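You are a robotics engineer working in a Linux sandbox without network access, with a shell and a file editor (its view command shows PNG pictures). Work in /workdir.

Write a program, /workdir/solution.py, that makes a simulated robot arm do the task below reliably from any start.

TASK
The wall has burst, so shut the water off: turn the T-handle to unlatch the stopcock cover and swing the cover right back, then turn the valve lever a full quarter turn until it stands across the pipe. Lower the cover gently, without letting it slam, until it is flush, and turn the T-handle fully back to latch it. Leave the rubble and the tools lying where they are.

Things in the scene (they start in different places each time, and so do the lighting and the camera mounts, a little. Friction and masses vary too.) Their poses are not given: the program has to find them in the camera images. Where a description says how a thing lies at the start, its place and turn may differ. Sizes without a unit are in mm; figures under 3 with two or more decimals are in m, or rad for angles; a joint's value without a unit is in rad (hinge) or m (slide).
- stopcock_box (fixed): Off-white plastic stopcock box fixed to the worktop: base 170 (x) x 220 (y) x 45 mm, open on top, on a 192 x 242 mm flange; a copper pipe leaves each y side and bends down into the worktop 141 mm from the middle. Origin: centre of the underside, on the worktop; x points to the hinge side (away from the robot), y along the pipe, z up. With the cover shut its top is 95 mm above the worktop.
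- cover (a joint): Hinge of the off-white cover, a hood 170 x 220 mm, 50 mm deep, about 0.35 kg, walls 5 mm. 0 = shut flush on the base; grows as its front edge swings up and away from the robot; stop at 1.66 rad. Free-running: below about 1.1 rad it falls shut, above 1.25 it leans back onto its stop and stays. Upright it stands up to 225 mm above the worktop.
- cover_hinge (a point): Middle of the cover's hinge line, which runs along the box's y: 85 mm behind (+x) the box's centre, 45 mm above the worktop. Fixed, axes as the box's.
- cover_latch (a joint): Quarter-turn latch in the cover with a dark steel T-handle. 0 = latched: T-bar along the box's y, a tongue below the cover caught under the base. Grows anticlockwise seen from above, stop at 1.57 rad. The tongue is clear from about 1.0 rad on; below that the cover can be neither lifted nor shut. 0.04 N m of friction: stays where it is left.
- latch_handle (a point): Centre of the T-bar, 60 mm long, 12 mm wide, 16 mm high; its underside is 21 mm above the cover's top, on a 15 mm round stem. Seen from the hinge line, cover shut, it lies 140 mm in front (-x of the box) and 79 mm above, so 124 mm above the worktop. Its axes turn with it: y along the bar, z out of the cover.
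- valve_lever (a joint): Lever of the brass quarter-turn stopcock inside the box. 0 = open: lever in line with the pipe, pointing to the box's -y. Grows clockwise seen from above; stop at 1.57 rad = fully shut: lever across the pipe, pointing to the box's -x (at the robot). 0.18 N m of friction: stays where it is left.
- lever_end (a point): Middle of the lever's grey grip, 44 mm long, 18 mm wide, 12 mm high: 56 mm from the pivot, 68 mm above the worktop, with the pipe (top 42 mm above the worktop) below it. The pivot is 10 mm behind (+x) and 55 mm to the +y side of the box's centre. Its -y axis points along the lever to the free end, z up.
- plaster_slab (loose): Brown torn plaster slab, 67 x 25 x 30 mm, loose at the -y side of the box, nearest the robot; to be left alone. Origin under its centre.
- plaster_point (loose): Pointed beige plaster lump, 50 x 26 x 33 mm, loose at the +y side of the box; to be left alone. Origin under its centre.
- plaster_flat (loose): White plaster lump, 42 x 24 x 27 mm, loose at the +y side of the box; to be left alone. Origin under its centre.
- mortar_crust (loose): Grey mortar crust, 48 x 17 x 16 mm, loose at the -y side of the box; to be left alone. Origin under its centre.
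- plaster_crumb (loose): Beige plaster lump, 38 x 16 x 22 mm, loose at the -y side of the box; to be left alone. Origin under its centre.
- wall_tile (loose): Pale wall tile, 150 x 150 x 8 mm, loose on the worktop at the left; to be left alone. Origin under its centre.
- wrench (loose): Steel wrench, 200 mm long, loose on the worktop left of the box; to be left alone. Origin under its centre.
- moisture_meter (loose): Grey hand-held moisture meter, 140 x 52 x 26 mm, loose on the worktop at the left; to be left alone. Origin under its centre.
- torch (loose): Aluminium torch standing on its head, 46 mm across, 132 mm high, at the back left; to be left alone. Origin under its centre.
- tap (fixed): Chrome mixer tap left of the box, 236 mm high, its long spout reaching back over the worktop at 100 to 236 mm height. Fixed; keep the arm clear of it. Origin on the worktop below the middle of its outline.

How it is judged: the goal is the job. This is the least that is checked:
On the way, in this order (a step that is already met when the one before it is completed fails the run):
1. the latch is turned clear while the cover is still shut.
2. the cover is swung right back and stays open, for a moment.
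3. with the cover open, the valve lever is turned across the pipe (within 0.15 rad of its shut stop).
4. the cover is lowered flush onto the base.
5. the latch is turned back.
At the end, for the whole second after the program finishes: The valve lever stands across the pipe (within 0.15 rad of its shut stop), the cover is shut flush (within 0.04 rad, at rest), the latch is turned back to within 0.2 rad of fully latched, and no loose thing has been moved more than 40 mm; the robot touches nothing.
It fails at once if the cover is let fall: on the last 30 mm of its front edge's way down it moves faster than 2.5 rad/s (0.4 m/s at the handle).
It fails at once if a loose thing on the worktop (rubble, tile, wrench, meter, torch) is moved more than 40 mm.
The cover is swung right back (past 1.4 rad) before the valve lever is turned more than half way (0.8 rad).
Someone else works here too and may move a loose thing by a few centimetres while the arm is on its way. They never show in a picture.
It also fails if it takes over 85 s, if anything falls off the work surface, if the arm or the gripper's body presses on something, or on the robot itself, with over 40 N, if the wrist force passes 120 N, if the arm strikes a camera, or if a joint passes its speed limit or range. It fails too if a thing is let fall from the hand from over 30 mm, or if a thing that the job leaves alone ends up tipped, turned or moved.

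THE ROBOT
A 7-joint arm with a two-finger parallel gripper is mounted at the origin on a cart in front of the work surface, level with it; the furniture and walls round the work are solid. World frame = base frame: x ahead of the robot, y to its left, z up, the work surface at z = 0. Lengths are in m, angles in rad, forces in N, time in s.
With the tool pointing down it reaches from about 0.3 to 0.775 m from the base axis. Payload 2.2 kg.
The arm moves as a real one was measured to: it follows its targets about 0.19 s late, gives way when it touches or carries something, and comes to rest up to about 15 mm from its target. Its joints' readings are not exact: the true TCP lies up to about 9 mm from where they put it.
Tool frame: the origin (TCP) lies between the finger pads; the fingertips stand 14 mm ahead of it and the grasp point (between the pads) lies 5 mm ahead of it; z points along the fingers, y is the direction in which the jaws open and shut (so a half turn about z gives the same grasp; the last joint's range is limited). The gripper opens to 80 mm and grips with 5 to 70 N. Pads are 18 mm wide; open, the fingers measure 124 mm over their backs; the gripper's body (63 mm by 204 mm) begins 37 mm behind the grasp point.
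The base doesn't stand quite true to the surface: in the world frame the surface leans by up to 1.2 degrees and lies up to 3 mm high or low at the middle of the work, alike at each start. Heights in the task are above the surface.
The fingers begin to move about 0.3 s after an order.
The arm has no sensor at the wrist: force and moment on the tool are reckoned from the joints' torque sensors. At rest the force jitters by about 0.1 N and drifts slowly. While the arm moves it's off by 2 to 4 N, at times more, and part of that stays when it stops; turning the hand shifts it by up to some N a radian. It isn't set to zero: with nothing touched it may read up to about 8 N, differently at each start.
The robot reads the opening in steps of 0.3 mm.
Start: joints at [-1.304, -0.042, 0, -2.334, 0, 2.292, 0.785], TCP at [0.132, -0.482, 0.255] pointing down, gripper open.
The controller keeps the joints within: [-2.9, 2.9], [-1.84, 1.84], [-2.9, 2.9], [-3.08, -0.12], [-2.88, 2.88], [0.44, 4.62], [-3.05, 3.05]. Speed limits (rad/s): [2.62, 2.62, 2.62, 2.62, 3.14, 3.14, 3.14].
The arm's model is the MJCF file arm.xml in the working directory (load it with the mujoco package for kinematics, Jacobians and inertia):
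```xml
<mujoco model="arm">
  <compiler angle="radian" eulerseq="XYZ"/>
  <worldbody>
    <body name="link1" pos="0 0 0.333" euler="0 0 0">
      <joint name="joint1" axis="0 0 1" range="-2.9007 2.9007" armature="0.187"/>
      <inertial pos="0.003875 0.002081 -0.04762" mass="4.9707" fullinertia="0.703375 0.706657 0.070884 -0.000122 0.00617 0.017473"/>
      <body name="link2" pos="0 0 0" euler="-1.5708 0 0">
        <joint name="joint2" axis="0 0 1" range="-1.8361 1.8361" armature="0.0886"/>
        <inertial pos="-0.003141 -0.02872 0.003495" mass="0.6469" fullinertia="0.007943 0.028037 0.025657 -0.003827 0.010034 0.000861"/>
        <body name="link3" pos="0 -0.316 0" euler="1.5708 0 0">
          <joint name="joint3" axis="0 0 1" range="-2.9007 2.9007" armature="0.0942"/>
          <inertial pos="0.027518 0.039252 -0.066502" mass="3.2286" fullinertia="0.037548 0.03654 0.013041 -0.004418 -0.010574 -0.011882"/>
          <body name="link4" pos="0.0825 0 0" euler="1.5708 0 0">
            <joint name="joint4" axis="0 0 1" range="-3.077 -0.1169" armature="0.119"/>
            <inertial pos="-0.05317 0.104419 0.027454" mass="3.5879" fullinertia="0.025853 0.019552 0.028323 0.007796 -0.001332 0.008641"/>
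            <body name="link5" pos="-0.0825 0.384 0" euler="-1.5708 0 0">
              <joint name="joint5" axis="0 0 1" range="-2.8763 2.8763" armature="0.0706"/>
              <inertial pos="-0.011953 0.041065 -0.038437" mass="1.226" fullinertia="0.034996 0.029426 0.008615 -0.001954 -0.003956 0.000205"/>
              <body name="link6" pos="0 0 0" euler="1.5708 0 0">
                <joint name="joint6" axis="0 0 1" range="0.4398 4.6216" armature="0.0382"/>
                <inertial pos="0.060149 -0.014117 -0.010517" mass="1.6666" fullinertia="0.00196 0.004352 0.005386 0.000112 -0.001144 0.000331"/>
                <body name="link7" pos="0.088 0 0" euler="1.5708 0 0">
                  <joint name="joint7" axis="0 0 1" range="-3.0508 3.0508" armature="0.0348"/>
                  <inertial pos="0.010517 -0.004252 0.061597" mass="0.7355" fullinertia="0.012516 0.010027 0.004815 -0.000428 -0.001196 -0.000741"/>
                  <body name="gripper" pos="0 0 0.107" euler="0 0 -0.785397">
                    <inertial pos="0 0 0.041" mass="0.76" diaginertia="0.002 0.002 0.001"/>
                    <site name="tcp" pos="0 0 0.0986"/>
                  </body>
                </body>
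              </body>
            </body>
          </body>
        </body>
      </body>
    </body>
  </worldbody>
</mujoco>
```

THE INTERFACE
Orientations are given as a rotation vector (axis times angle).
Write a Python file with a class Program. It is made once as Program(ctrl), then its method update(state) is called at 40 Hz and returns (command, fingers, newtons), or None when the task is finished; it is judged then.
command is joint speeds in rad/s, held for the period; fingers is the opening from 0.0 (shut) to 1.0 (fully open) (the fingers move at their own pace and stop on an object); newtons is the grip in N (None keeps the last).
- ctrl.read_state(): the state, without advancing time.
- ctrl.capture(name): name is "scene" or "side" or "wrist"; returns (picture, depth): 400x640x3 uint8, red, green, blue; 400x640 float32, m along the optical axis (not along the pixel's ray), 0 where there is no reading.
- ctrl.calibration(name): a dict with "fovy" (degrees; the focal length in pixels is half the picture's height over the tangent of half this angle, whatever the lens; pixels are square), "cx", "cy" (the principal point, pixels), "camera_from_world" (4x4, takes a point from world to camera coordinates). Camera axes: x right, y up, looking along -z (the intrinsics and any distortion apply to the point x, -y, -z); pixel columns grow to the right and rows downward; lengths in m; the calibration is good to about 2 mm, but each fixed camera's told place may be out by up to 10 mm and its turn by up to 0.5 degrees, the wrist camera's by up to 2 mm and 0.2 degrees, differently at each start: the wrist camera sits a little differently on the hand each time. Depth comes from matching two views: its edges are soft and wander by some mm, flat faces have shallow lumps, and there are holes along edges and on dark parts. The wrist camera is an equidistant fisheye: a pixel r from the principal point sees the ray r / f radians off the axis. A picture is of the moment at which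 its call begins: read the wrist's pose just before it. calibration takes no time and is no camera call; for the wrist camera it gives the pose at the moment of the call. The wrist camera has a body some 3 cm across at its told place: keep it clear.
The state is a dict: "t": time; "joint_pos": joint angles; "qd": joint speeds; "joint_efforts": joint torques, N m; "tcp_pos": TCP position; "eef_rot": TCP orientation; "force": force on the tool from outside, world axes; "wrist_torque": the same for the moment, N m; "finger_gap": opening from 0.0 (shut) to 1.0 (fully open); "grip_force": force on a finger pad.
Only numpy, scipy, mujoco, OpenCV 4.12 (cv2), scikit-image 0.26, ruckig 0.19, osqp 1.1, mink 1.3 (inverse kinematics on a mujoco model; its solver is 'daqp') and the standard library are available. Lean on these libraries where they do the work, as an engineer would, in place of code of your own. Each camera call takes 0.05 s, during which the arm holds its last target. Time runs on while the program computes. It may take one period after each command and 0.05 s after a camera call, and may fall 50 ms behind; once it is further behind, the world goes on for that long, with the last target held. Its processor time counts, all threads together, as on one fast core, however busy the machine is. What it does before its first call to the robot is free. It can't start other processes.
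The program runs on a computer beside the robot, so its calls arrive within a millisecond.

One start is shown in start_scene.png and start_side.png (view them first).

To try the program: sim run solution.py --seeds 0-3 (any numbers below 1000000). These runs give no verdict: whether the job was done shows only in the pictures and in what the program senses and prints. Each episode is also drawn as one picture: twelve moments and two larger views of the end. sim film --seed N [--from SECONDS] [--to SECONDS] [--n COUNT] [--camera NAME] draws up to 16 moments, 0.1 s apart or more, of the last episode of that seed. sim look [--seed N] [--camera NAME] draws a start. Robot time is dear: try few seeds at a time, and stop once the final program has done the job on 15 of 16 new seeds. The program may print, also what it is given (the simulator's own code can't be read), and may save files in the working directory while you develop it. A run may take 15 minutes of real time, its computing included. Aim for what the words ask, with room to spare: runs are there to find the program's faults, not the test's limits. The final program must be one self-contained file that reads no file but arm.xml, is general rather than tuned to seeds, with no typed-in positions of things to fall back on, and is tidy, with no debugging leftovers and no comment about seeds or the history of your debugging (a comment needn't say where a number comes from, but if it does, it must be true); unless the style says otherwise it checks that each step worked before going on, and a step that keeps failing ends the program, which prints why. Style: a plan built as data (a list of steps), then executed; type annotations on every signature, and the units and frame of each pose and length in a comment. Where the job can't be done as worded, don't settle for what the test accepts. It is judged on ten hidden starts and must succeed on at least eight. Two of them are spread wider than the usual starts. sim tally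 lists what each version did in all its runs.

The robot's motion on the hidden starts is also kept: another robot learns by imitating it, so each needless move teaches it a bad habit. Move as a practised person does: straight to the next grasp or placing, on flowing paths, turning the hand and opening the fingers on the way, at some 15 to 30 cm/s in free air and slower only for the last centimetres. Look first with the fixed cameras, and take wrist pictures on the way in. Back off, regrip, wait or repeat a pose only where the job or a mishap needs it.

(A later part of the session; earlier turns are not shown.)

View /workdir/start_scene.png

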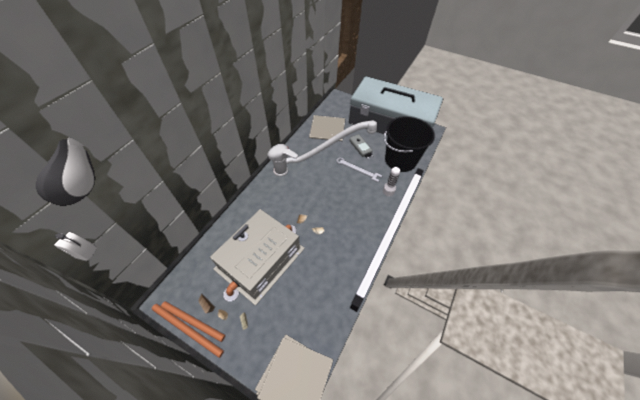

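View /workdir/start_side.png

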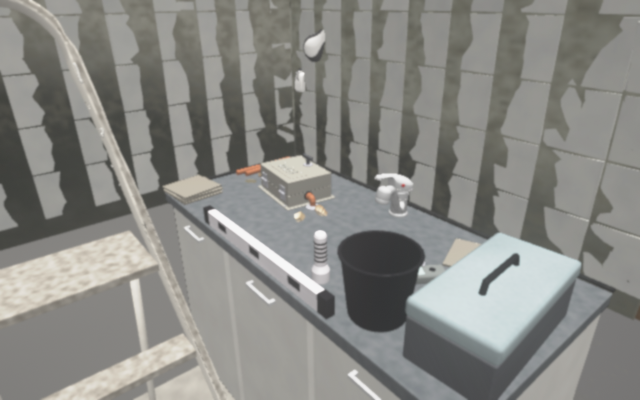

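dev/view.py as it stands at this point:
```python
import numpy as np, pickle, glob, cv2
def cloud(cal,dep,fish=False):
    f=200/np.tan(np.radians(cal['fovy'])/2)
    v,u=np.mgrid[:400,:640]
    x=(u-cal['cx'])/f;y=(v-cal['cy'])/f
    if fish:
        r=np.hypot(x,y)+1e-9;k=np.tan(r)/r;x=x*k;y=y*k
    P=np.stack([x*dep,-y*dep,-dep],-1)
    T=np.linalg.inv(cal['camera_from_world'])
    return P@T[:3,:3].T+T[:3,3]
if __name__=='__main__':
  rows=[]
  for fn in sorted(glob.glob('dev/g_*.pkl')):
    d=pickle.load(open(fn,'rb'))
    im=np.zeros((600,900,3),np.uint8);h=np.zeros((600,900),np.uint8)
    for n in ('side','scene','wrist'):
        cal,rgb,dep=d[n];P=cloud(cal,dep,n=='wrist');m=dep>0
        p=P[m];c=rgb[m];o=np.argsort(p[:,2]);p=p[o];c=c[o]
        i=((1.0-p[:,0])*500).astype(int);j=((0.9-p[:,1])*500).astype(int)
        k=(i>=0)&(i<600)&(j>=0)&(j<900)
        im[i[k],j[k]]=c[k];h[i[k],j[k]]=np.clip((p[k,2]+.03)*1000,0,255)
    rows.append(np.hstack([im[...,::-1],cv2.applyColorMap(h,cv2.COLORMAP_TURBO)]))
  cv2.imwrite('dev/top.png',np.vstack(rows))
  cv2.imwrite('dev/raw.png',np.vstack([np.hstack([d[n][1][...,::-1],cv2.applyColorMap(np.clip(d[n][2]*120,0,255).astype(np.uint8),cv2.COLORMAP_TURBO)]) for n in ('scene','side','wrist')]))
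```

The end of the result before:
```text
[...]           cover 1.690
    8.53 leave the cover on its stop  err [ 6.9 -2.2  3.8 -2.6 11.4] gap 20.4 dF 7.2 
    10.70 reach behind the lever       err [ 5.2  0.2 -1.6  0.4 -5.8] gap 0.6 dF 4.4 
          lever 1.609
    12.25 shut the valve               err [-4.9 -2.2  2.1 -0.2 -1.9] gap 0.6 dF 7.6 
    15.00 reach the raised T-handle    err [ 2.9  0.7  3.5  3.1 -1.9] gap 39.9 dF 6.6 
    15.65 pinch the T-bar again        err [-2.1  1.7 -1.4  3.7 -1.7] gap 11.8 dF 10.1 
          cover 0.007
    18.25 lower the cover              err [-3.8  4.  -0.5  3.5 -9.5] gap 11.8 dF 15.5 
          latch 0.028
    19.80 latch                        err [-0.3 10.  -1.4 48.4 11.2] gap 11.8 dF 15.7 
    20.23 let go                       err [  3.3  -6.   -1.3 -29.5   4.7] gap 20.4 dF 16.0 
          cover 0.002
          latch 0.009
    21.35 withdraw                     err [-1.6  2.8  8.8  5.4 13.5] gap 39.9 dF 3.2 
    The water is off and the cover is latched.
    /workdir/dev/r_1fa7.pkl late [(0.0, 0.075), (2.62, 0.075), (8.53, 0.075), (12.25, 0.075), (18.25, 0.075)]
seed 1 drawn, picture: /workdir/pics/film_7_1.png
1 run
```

View /workdir/pics/film_7_1.png

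```bash
cd /workdir; cat > dev/tr.py <<'E'
import sys; sys.path.insert(0,'dev')
from view import *
np.set_printoptions(precision=1,suppress=True,linewidth=220,formatter={'float':'{:6.1f}'.format})
log,pics=pickle.load(open(sys.argv[1],'rb'))
t=np.array([l['t'] for l in log]);pr=np.array([l['pose'] for l in log])
for l in log[::int(sys.argv[2])]:
    if len(sys.argv)>3 and not float(sys.argv[3])<l['t']<float(sys.argv[4]): continue
    q=np.array([np.interp(l['t']-.19,t+.025,pr[:,j]) for j in range(5)])
    print('%5.2f %-10s'%(l['t'],l['name'][:10]),l['hand'][:3]*1e3,'e',(l['hand']-q)*1e3,'F',(l['force']-log[0]['force'])@l['box'][1],(l['trim']*1e3).astype(int))
ims=[]
for n,st,cal,rgb,dep in pics:
    if n!='wrist':continue
    P=(cloud(cal,dep,True)-log[-1]['box'][0])@log[-1]['box'][1];h=np.clip((P[...,2]+.01)*1100,0,255).astype(np.uint8);h[dep==0]=0
    ims.append(np.hstack([rgb[...,::-1],cv2.applyColorMap(h,cv2.COLORMAP_TURBO)]))
cv2.imwrite('dev/raw.png',np.vstack(ims))
E
python dev/tr.py dev/r_1fa7.pkl 7
```

View /workdir/dev/raw.png

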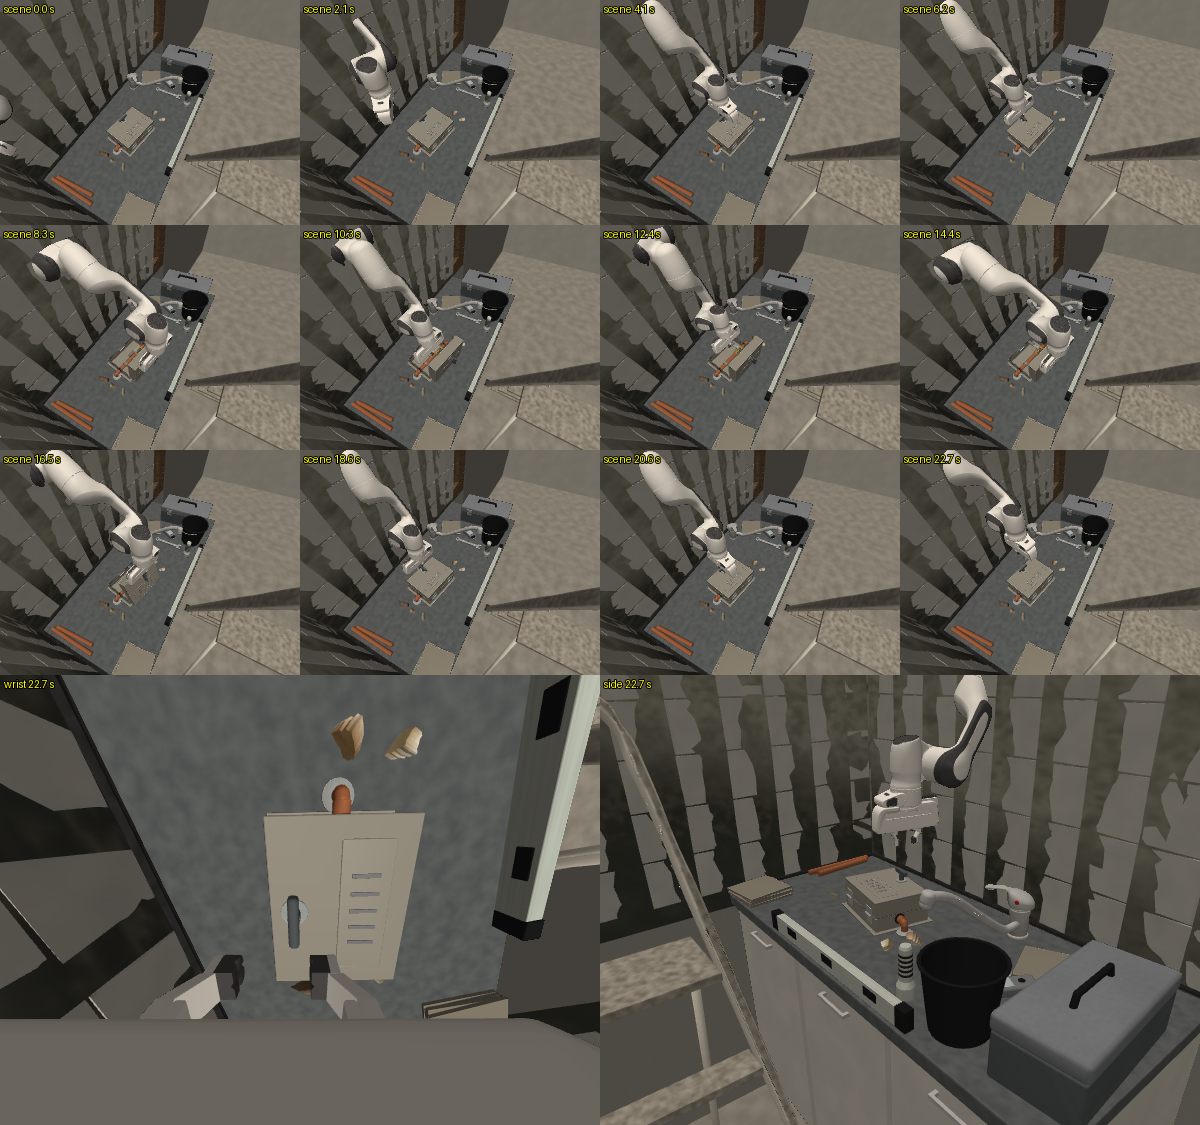

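```text
 0.00 reach the  [-289.3 -495.3  251.3] e [  -0.0   -0.0   -0.0   -0.1   -0.0] F [   0.0    0.0    0.0] [0 0 0 0 0 0 0]
 0.23 reach the  [-289.3 -495.3  251.3] e [  -0.0   -0.0    0.0   -0.1    0.0] F [  -0.1   -0.1   -0.1] [0 0 0 0 0 0 0]
 0.40 reach the  [-287.9 -493.6  250.4] e [   0.2   -0.9   -1.1   -2.5   -1.0] F [  -0.6    0.0    0.6] [ 0 -1  0 -1  0  1  0]
 0.57 reach the  [-278.9 -481.3  247.3] e [   1.9   -4.7   -5.4   -4.5   -5.4] F [   0.2   -1.0   -0.4] [  0 -11   0  -9  -1   4   0]
 0.75 reach the  [-261.2 -451.1  248.5] e [   5.1   -6.3   -6.5   -7.5   -8.6] F [  -0.3    0.1   -1.6] [  0 -29   0 -22  -2   7  -3]
 0.93 reach the  [-240.6 -407.4  254.6] e [   6.9   -3.6   -3.4  -12.7   -6.8] F [   0.4    1.5   -0.8] [  0 -45  -1 -36  -2  10 -10]
 1.10 reach the  [-224.1 -361.6  260.4] e [   4.5    0.8   -0.4   -9.2   -0.7] F [   1.4    1.7   -0.8] [ -2 -51  -4 -40  -1  10 -20]
 1.27 reach the  [-209.4 -318.9  263.3] e [   0.3    2.1   -0.2   -4.9    6.1] F [   0.8    3.2   -0.1] [ -2 -45  -6 -35  -1   5 -25]
 1.45 reach the  [-192.4 -278.6  264.8] e [  -1.6    0.9   -1.2   -2.3   10.7] F [   0.4    3.6   -0.2] [  0 -35  -9 -23   0  -4 -26]
 1.62 reach the  [-173.1 -237.9  266.8] e [  -1.3    0.1   -1.4   -1.2    8.2] F [  -0.1    3.4    0.4] [  1 -27 -11 -13   0 -14 -25]
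 1.80 reach the  [-154.4 -196.0  268.0] e [  -1.4    0.6   -2.2   -0.9    5.7] F [  -1.0    4.7   -0.7] [  4 -22 -12  -6   1 -21 -24]
 1.98 reach the  [-138.0 -153.5  270.5] e [  -4.0    1.7   -1.3   -1.0    7.3] F [  -1.1    5.3   -0.2] [  5 -14 -14   3   2 -26 -24]
 2.15 reach the  [-120.9 -112.1  275.8] e [  -5.8    1.6    2.9   -1.5   13.9] F [  -2.1    6.0   -0.4] [  6   0 -16  14   2 -28 -25]
 2.33 reach the  [-101.6  -71.6  277.5] e [  -5.5    0.6    4.6   -2.2   13.9] F [  -3.0    5.3   -0.0] [  7  17 -17  24   3 -28 -25]
 2.50 reach the  [ -81.7  -31.1  273.9] e [  -4.5   -0.4    3.0   -3.0    2.6] F [  -4.0    5.4   -0.4] [  9  28 -19  30   3 -24 -25]
 2.73 reach the  [ -49.7   13.3  244.1] e [   5.5   -4.2   -6.6  -28.7  -27.5] F [  -3.7    7.1    1.6] [ 12  32 -20  32   4 -17 -29]
 2.90 reach the  [ -43.4   20.5  202.1] e [  12.0    2.5   -6.4  -13.7  -35.5] F [  -4.4    7.1    1.2] [ 11  28 -20  21   3  -1 -34]
 3.08 reach the  [ -45.1   17.9  160.0] e [  10.2   -0.1   -8.9   -2.5  -30.9] F [  -4.1    5.9    0.5] [ 10  12 -18   4   0   8 -26]
 3.25 reach the  [ -51.4   16.5  138.4] e [   4.0   -1.5   -9.1   14.2  -22.6] F [  -2.5    6.6   -0.6] [ 10  -6 -14  -9  -9  13  -8]
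 3.42 reach the  [ -54.1   16.2  133.9] e [   1.3   -1.8   -2.8   16.1   -8.3] F [  -4.1    7.1    1.3] [ 10 -18 -10 -15 -17  14  11]
 3.60 reach the  [ -55.7   16.1  130.9] e [  -0.3   -1.9    4.6    8.5    2.2] F [  -2.4    7.2    0.6] [  9 -14  -7 -15 -20  16  22]
 3.77 reach the  [ -56.7   16.6  127.6] e [  -1.3   -1.4    4.6    1.7    2.8] F [  -3.8    7.6   -0.7] [  7  -3  -4 -10 -20  19  25]
 3.95 pinch the  [ -57.2   16.9  124.8] e [  -1.8   -1.1    1.8   -1.5    0.9] F [  -3.5    6.9    1.6] [  5   2  -1  -6 -19  19  24]
 4.12 pinch the  [ -57.6   16.9  122.5] e [  -2.3   -1.1   -0.5   -1.8   -1.2] F [  -3.8    6.8    0.2] [  3   5   0  -2 -18  17  23]
 4.30 pinch the  [ -57.8   17.0  121.8] e [  -2.5   -1.0   -1.2   -1.6   -2.1] F [  -4.2    6.7    0.5] [  1   6   2   1 -17  14  21]
 4.47 unlatch    [ -54.4   18.0  122.2] e [   1.0   -0.0   -0.8   -0.9    6.2] F [ -10.6    1.0    6.7] [  0   5   4   3 -16   9  20]
 4.65 unlatch    [ -54.4   17.9  122.2] e [   1.0   -0.0   -0.8   -1.2    6.2] F [  -9.0    2.3    5.5] [ -1   3   6   4 -16   3  19]
 4.83 unlatch    [ -55.0   17.9  122.2] e [   1.3   -0.0   -0.8   -3.2    5.2] F [  -9.0    4.1    8.1] [ -3   1   7   3 -14  -1  15]
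 5.00 unlatch    [ -57.3   17.6  122.2] e [   2.2    0.2   -0.8   -9.0    3.3] F [  -8.3    1.8    5.9] [ -5  -1   9   2 -12  -4  10]
 5.17 unlatch    [ -60.5   16.3  122.2] e [   3.5    0.8   -0.8  -23.2    1.0] F [  -6.5    3.4    4.0] [ -7  -5  11  -2 -10  -4   0]
 5.35 unlatch    [ -63.6   14.0  122.2] e [   4.4    1.5   -0.8  -18.2   -1.4] F [  -4.2    2.9    2.5] [-10 -10  13  -9  -8  -3 -12]
 5.53 unlatch    [ -65.9   10.8  122.2] e [   5.0    2.4   -0.8   -7.4   -3.2] F [  -2.8    5.5    1.2] [-13 -16  14 -17  -7   0 -19]
 5.70 unlatch    [ -67.2    7.5  122.2] e [   5.3    3.6   -0.8  -10.5   -0.7] F [  -1.9    4.7    0.2] [-16 -23  14 -26  -6   4 -24]
 5.88 unlatch    [ -67.7    5.2  122.1] e [   5.3    4.4   -0.9  -13.4    3.6] F [  -0.5    6.4   -1.3] [-19 -29  13 -32  -5   4 -33]
 6.05 swing the  [ -67.7    4.4  122.1] e [   5.3    4.4   -0.9    6.1    5.7] F [   1.3    6.9   -1.8] [-21 -34  11 -38  -4   1 -37]
 6.22 swing the  [ -67.6    4.3  122.4] e [   4.4    4.3   -2.5   12.6    6.3] F [   1.7    8.1   -6.5] [-23 -39  10 -41  -3  -2 -33]
 6.40 swing the  [ -64.0    4.0  129.0] e [  -1.4    4.0  -11.9   14.2    5.8] F [  -1.2    7.8   -9.2] [-24 -48   8 -38   0 -17 -30]
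 6.58 swing the  [ -49.4    3.2  150.9] e [  -5.7    3.2  -14.3   12.6   -2.6] F [   1.1    8.5  -12.3] [-25 -58   6 -27   5 -37 -30]
 6.75 swing the  [ -23.9    2.3  178.1] e [  -3.7    2.3   -8.1    7.1    4.4] F [   5.8    8.3  -20.1] [-25 -60   5 -15  10 -51 -31]
 6.92 swing the  [   0.3    1.7  195.7] e [  -6.3    1.7   -6.9    3.0   -0.5] F [   2.5    9.1  -19.5] [-24 -56   3  -3  11 -60 -30]
 7.10 swing the  [  24.1    1.2  207.5] e [ -11.8    1.2   -6.5    1.0  -13.0] F [  -3.5    7.6  -17.6] [-23 -47   2  12   9 -62 -28]
 7.28 swing the  [  52.8    0.8  216.5] e [ -14.0    0.8   -3.6   -0.3  -17.0] F [  -5.4    7.8  -15.8] [-21 -33   0  30   8 -58 -28]
 7.45 swing the  [  85.1    0.6  220.5] e [ -13.2    0.6   -0.1   -1.4  -15.8] F [  -9.5    8.0  -13.6] [-20 -17   0  47   7 -51 -27]
 7.62 swing the  [ 118.4    0.6  218.2] e [ -10.8    0.6    2.8   -2.0  -11.9] F [  -8.6    6.8  -11.0] [-19  -1  -1  61   6 -43 -27]
 7.80 swing the  [ 147.3    0.7  210.8] e [  -6.5    0.7    3.8   -2.5   -6.0] F [  -9.9    7.0   -7.1] [-18  11  -2  69   6 -36 -28]
 7.97 swing the  [ 165.2    0.9  203.4] e [   0.5    0.9    1.5   -2.3   -1.5] F [  -8.7    6.6   -5.1] [-16  14  -2  66   6 -30 -28]
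 8.15 leave the  [ 175.5    1.1  198.1] e [   2.0    1.1    0.8   -2.0    1.1] F [  -9.6    7.6   -3.8] [-15  11  -3  56   7 -24 -28]
 8.32 leave the  [ 178.6    1.1  196.2] e [   3.4    1.1   -0.1   -1.7    2.6] F [  -9.9    5.9   -3.5] [-13   6  -4  45   7 -21 -27]
 8.50 leave the  [ 181.2   -1.2  199.1] e [   5.9   -1.2    2.7   -2.1    8.9] F [  -6.4    2.3    0.4] [-12   1  -4  33   7 -18 -26]
 8.72 reach behi [ 185.2   -8.0  203.3] e [   9.9   -8.0    6.9   -5.1   18.4] F [  -6.5    2.2   -0.6] [ -6  -3  -4  15   7 -15 -22]
 8.90 reach behi [ 184.5   -7.3  203.3] e [   9.3   -7.3    4.8   -3.9   15.5] F [  -6.2    1.8    0.3] [  0  -8  -3   0   7 -12 -16]
 9.07 reach behi [ 180.8   -3.9  212.4] e [   6.5   -3.8   -4.7    1.5    4.8] F [  -4.6    0.4   -3.0] [  4 -16  -3 -13   8 -12 -12]
 9.25 reach behi [ 172.1   -0.3  245.8] e [   8.6    0.6   -8.9    8.1    5.9] F [  -3.4    2.1   -0.6] [  5 -29  -3 -23   8 -16  -7]
 9.43 reach behi [ 136.1   -1.8  275.6] e [  13.9    2.2    0.8   11.4  -15.3] F [  -3.5    0.9    0.6] [  4 -49  -3 -49   7  -7  -1]
 9.60 reach behi [  84.4   -5.5  275.9] e [  10.1    2.2    4.3    6.2  -21.0] F [  -4.5    2.0    2.4] [  3 -64  -2 -81   1  19   6]
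 9.78 reach behi [  37.2   -7.7  237.8] e [  -8.0    2.3    2.0   -0.2  -16.2] F [  -8.4    0.8    1.1] [  2 -62  -2 -85  -9  35  14]
 9.95 reach behi [  14.4   -8.0  188.4] e [ -24.9    2.4    1.2    0.6   -5.4] F [  -6.1    1.3   -0.4] [  0 -33  -2 -49 -17  31  17]
10.12 reach behi [  15.6   -8.3  145.1] e [ -22.5    2.1    6.5    1.7    2.8] F [  -6.4    1.5    1.6] [ -3   3  -2  -3 -20  20  16]
10.30 reach behi [  25.3   -9.7  105.0] e [ -12.6    0.8    4.7    1.5   -1.0] F [  -5.7    2.4   -1.1] [ -5  28  -3  27 -21  13  15]
10.47 reach behi [  36.4  -10.7   78.2] e [  -1.5   -0.2   -4.0    0.7   -6.8] F [  -5.5    2.9    0.3] [ -4  31  -3  34 -22  10  17]
10.65 reach behi [  42.5  -10.5   65.3] e [   4.7    0.0   -6.3    0.4   -6.4] F [  -5.9    1.9    0.2] [ -4  18  -3  23 -22  10  18]
10.82 shut the v [  43.2   -9.9   61.6] e [   5.3    0.6   -3.5    0.5   -4.8] F [  -5.4    1.5    1.0] [ -4   5  -3   9 -23  13  19]
11.00 shut the v [  43.0   -9.9   61.6] e [   6.2    0.9   -3.4    0.7   -1.9] F [  -4.2    2.0    0.5] [ -4  -4  -2  -3 -23  16  19]
11.18 shut the v [  31.5  -11.3   58.7] e [   8.8    2.2   -6.3    1.1   -1.3] F [  -4.0    1.9    1.1] [ -5 -17  -2 -18 -22  17  17]
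11.35 shut the v [  12.4  -10.9   59.0] e [  10.4    0.2   -6.0   -1.2    4.8] F [   0.3    1.0   -3.2] [ -4 -33  -2 -35 -20  15  15]
11.53 shut the v [  -8.2   -5.0   61.9] e [   8.2   -3.8   -3.1   -3.0    5.7] F [   0.1   -0.4   -2.8] [  1 -45  -5 -47 -16  12  14]
11.70 shut the v [ -27.1    8.4   64.5] e [   2.0   -4.7   -0.5   -2.1   -0.3] F [  -2.4   -0.8   -2.2] [ 11 -47  -8 -50 -13  10  16]
11.88 shut the v [ -37.5   20.7   66.9] e [  -3.5   -2.3    1.9   -0.9   -3.0] F [  -2.1   -2.0   -1.9] [ 15 -40 -10 -43 -14  10  19]
12.05 shut the v [ -41.2   30.8   67.1] e [  -4.5   -2.3    2.1   -0.5   -2.7] F [  -4.4   -3.0    1.0] [ 16 -29 -10 -32 -16  11  22]
12.22 shut the v [ -42.3   35.1   67.1] e [  -4.8   -2.3    2.1   -0.1   -1.9] F [  -5.1   -1.8    0.8] [ 16 -19  -8 -20 -18  10  25]
12.45 reach the  [ -42.3   35.3   67.1] e [  -4.9   -2.1    2.1   -1.0   -1.6] F [  -5.3   -2.4    1.2] [ 14  -9  -6 -10 -20   8  26]
12.62 reach the  [ -42.0   35.3   67.3] e [  -4.9   -0.7    0.7   -1.0   -1.0] F [  -7.5   -1.9    0.3] [ 11  -2  -3   0 -20   7  26]
12.80 reach the  [ -36.6   34.0   75.7] e [  -0.7    3.0   -8.7   -7.1    6.2] F [  -7.1    2.4   -3.4] [ 4 -6  2  3 -9 -3 11]
12.97 reach the  [ -25.7   28.5  110.6] e [   7.9    1.2  -13.2   -8.4    3.5] F [  -5.1    1.4   -2.1] [  1 -29   6  -6   8 -19  -9]
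13.15 reach the  [ -19.4   25.8  167.5] e [   9.4    0.6   -4.8   -4.3    1.5] F [  -5.8    1.4   -0.7] [  2 -50   6 -22  20 -25 -22]
13.32 reach the  [ -18.3   24.4  225.8] e [   0.6    0.6    5.6    0.7    3.9] F [  -5.4    2.2   -1.5] [  3 -51   4 -28  23 -20 -25]
13.50 reach the  [  -5.9   23.8  271.7] e [ -12.5    3.1   10.8    5.9   13.8] F [  -7.7    2.5    0.7] [  1 -28   2 -16  21 -14 -24]
13.68 reach the  [  29.2   20.1  293.9] e [ -22.9    4.9   19.3    7.2   27.5] F [  -7.9    2.2    1.1] [ -3  17   0  17  19 -13 -24]
13.85 reach the  [  82.8   11.2  287.9] e [ -17.7    1.9   13.2    3.8   19.0] F [  -7.3    3.2    0.9] [ -7  60  -1  53  18 -17 -25]
14.03 reach the  [ 140.4    1.7  263.2] e [  -8.0   -1.8   -6.1   -0.1    3.1] F [  -6.3    1.5    1.2] [ -6  76  -2  77  17 -27 -24]
14.20 reach the  [ 176.4   -3.1  221.5] e [   1.8   -3.3  -19.5   -2.4   -8.8] F [  -4.2    2.1    0.6] [ -2  66  -3  84  17 -42 -22]
14.38 reach the  [ 184.5   -2.3  195.4] e [   8.0   -2.3  -24.4   -2.0  -29.3] F [  -6.0    1.6   -1.2] [  1  31  -4  58  16 -38 -19]
14.55 reach the  [ 186.0   -1.7  197.9] e [   9.2   -1.7  -11.1   -1.3  -24.3] F [  -6.1    2.0   -0.8] [  3  -3  -4  21  16 -21 -16]
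14.72 reach the  [ 186.4   -0.1  203.0] e [   9.6   -0.1    4.3    1.0  -12.0] F [  -4.7    1.6    0.1] [  5 -24  -4 -14  15   2 -14]
14.90 reach the  [ 182.6    0.7  201.4] e [   5.8    0.7    6.0    2.7   -3.6] F [  -5.6    2.7    0.3] [  5 -31  -5 -38  14  21 -12]
15.07 pinch the  [ 177.6    0.6  197.0] e [   0.9    0.6    1.6    3.3   -1.7] F [  -4.2    1.1    0.6] [  5 -31  -5 -44  13  27  -9]
15.25 pinch the  [ 174.9    0.5  193.9] e [  -1.9    0.5   -1.5    3.6   -2.4] F [  -4.6    1.7   -0.3] [  4 -28  -5 -39  12  25  -7]
15.43 pinch the  [ 174.6    0.5  193.5] e [  -2.2    0.5   -1.9    3.6   -2.5] F [  -4.7    1.7    0.1] [  4 -24  -6 -31  11  21  -6]
15.60 pinch the  [ 174.7    0.5  193.9] e [  -2.1    0.5   -1.5    3.6   -1.9] F [  -5.0    1.2   -0.5] [  4 -21  -6 -24  10  17  -4]
15.78 lower the  [ 174.7    1.4  194.0] e [  -2.1    1.4   -1.4    3.3   -1.6] F [  -5.0    1.2   -1.1] [  4 -17  -6 -17   9  14  -2]
15.95 lower the  [ 174.6    1.4  194.1] e [  -1.1    1.4   -1.9    3.3   -1.5] F [  -5.4    1.5   -2.1] [  3 -15  -6 -12   7  10  -1]
16.12 lower the  [ 169.2    1.3  197.3] e [   7.2    1.3   -6.0    3.9    0.4] F [  -1.4    3.1   -3.1] [  3 -21  -6 -18   6   9   0]
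16.30 lower the  [ 147.9    1.1  207.5] e [  14.2    1.1   -6.7    3.3    0.1] F [  -2.5    3.8   -2.9] [  3 -42  -7 -42   4  11   3]
16.48 lower the  [ 113.2    0.9  217.3] e [  10.4    0.9   -2.8    1.8   -3.8] F [  -3.8    3.1   -3.1] [  4 -59  -7 -65   2  16   5]
16.65 lower the  [  73.5    0.9  219.8] e [   2.1    0.9   -0.7    1.1   -5.5] F [  -3.4    3.5   -1.4] [  4 -64  -7 -72   0  20   7]
16.82 lower the  [  35.9    1.1  213.9] e [  -4.4    1.1   -1.4    1.1   -5.5] F [  -4.1    4.4   -1.3] [  4 -58  -7 -64  -3  20   9]
17.00 lower the  [   4.4    1.5  202.1] e [  -6.4    1.5   -2.6    1.1   -4.5] F [  -4.0    4.6   -0.9] [  3 -48  -6 -50  -6  16  10]
17.18 lower the  [ -21.3    2.0  186.8] e [  -4.8    2.0   -2.1    0.8   -3.2] F [  -3.7    5.6    0.2] [  1 -40  -6 -37 -11  11  12]
17.35 lower the  [ -43.0    2.6  168.4] e [  -2.7    2.6   -0.3    0.8   -2.7] F [  -3.9    5.8   -0.3] [  0 -34  -6 -28 -17   9  15]
17.52 lower the  [ -56.5    3.1  153.6] e [  -1.4    3.1    2.0    2.3    4.1] F [  -2.3    6.2   -2.7] [ -2 -28  -7 -23 -22   8  17]
17.70 lower the  [ -62.5    3.4  145.8] e [  -1.1    3.4    3.2    2.7    6.2] F [  -3.5    8.4   -1.9] [ -4 -20  -7 -18 -25   6  17]
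17.88 lower the  [ -68.0    3.6  137.7] e [  -1.0    3.6    4.0    2.9    2.9] F [  -3.9    8.5    0.4] [ -7 -12  -7 -14 -26   7  16]
18.05 lower the  [ -74.0    3.9  127.8] e [  -1.9    3.9    3.1    3.2   -2.4] F [  -5.5    9.1   -0.1] [-10  -5  -7 -11 -27  10  15]
18.23 lower the  [ -77.3    4.0  121.3] e [  -3.6    4.0   -0.1    3.5   -8.9] F [  -7.4    7.7    1.8] [-13   0  -8  -8 -28  15  13]
18.45 latch      [ -77.9    4.0  120.2] e [  -4.1    4.0   -1.2    3.4  -10.7] F [  -8.3    8.6    2.7] [-16   0  -9  -5 -29  18  11]
18.62 latch      [ -77.8    4.3  120.2] e [  -4.2    4.1   -1.2   -5.2  -10.3] F [  -9.0   10.6    1.6] [-18   1 -10  -2 -30  20   8]
18.80 latch      [ -77.5    7.2  120.6] e [  -4.7    4.7   -0.8   -3.8   -7.0] F [  -7.5   12.5   -0.1] [-19   3 -12   0 -30  21   1]
18.98 latch      [ -76.1   12.5  120.9] e [  -4.5    5.7   -0.5   19.0   -1.1] F [  -8.1   13.8   -0.2] [-20   5 -15   5 -31  19   1]
19.15 latch      [ -73.1   18.2  120.9] e [  -3.9    7.1   -0.5   28.0    1.4] F [ -10.6   16.0   -0.6] [-22   7 -18  10 -30  14   8]
19.32 latch      [ -68.5   23.1  120.5] e [  -2.9    8.5   -0.9   21.5    4.3] F [  -9.9   18.3   -1.3] [-24   8 -21  14 -30   8  13]
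19.50 latch      [ -62.7   26.4  120.1] e [  -1.6    9.5   -1.4   13.7    7.7] F [ -10.0   21.8   -0.4] [-28   7 -24  16 -29   0  11]
19.68 latch      [ -57.3   27.8  120.1] e [  -0.4    9.9   -1.4   21.2   11.6] F [  -9.7   22.2    0.2] [-31   4 -27  17 -28  -9  10]
19.85 let go     [ -54.4   27.9  120.0] e [   0.5    9.9   -1.4   15.1   10.2] F [  -6.8   22.3   -2.2] [-34   1 -29  17 -27 -18  10]
20.02 let go     [ -54.0   27.8  120.2] e [   0.6    9.8   -1.3    0.4    6.9] F [  -7.2   24.0   -1.9] [-37  -2 -31  14 -27 -23   3]
20.20 let go     [ -52.2   16.9  120.1] e [   2.4   -1.1   -1.3  -21.8    4.8] F [  -4.5    8.7    0.6] [-39  -6 -30  12 -25 -27  -6]
20.38 withdraw   [ -48.2  -10.8  120.0] e [   6.4  -28.8   -1.4  -53.4    3.4] F [  -3.1    6.6   -0.3] [-25  -9 -17   7 -20 -27  -9]
20.55 withdraw   [ -49.2   -8.0  120.9] e [   5.4  -26.0   -2.7  -40.2   -1.4] F [  -2.3    4.5   -0.3] [ -4 -12  -2   3 -14 -26  -5]
20.73 withdraw   [ -50.8    8.9  135.1] e [   3.8   -9.1   -7.1   -2.8   -8.7] F [  -4.2    5.6   -1.7] [  7 -21   4  -2  -7 -25  -1]
20.90 withdraw   [ -50.8   20.4  170.8] e [   3.8    2.4   -7.1   23.2   -6.7] F [  -3.1    6.7   -1.8] [  7 -35   5 -10   3 -25   0]
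21.07 withdraw   [ -52.7   21.2  209.6] e [   1.9    3.2    0.8   18.5    6.2] F [  -3.0    4.7    0.3] [  3 -41   4 -15  13 -24  -2]
21.25 withdraw   [ -55.3   20.6  228.4] e [  -0.6    2.6    8.7    8.5   14.9] F [  -4.2    6.7   -0.3] [  0 -30   2 -13  18 -21  -4]
```

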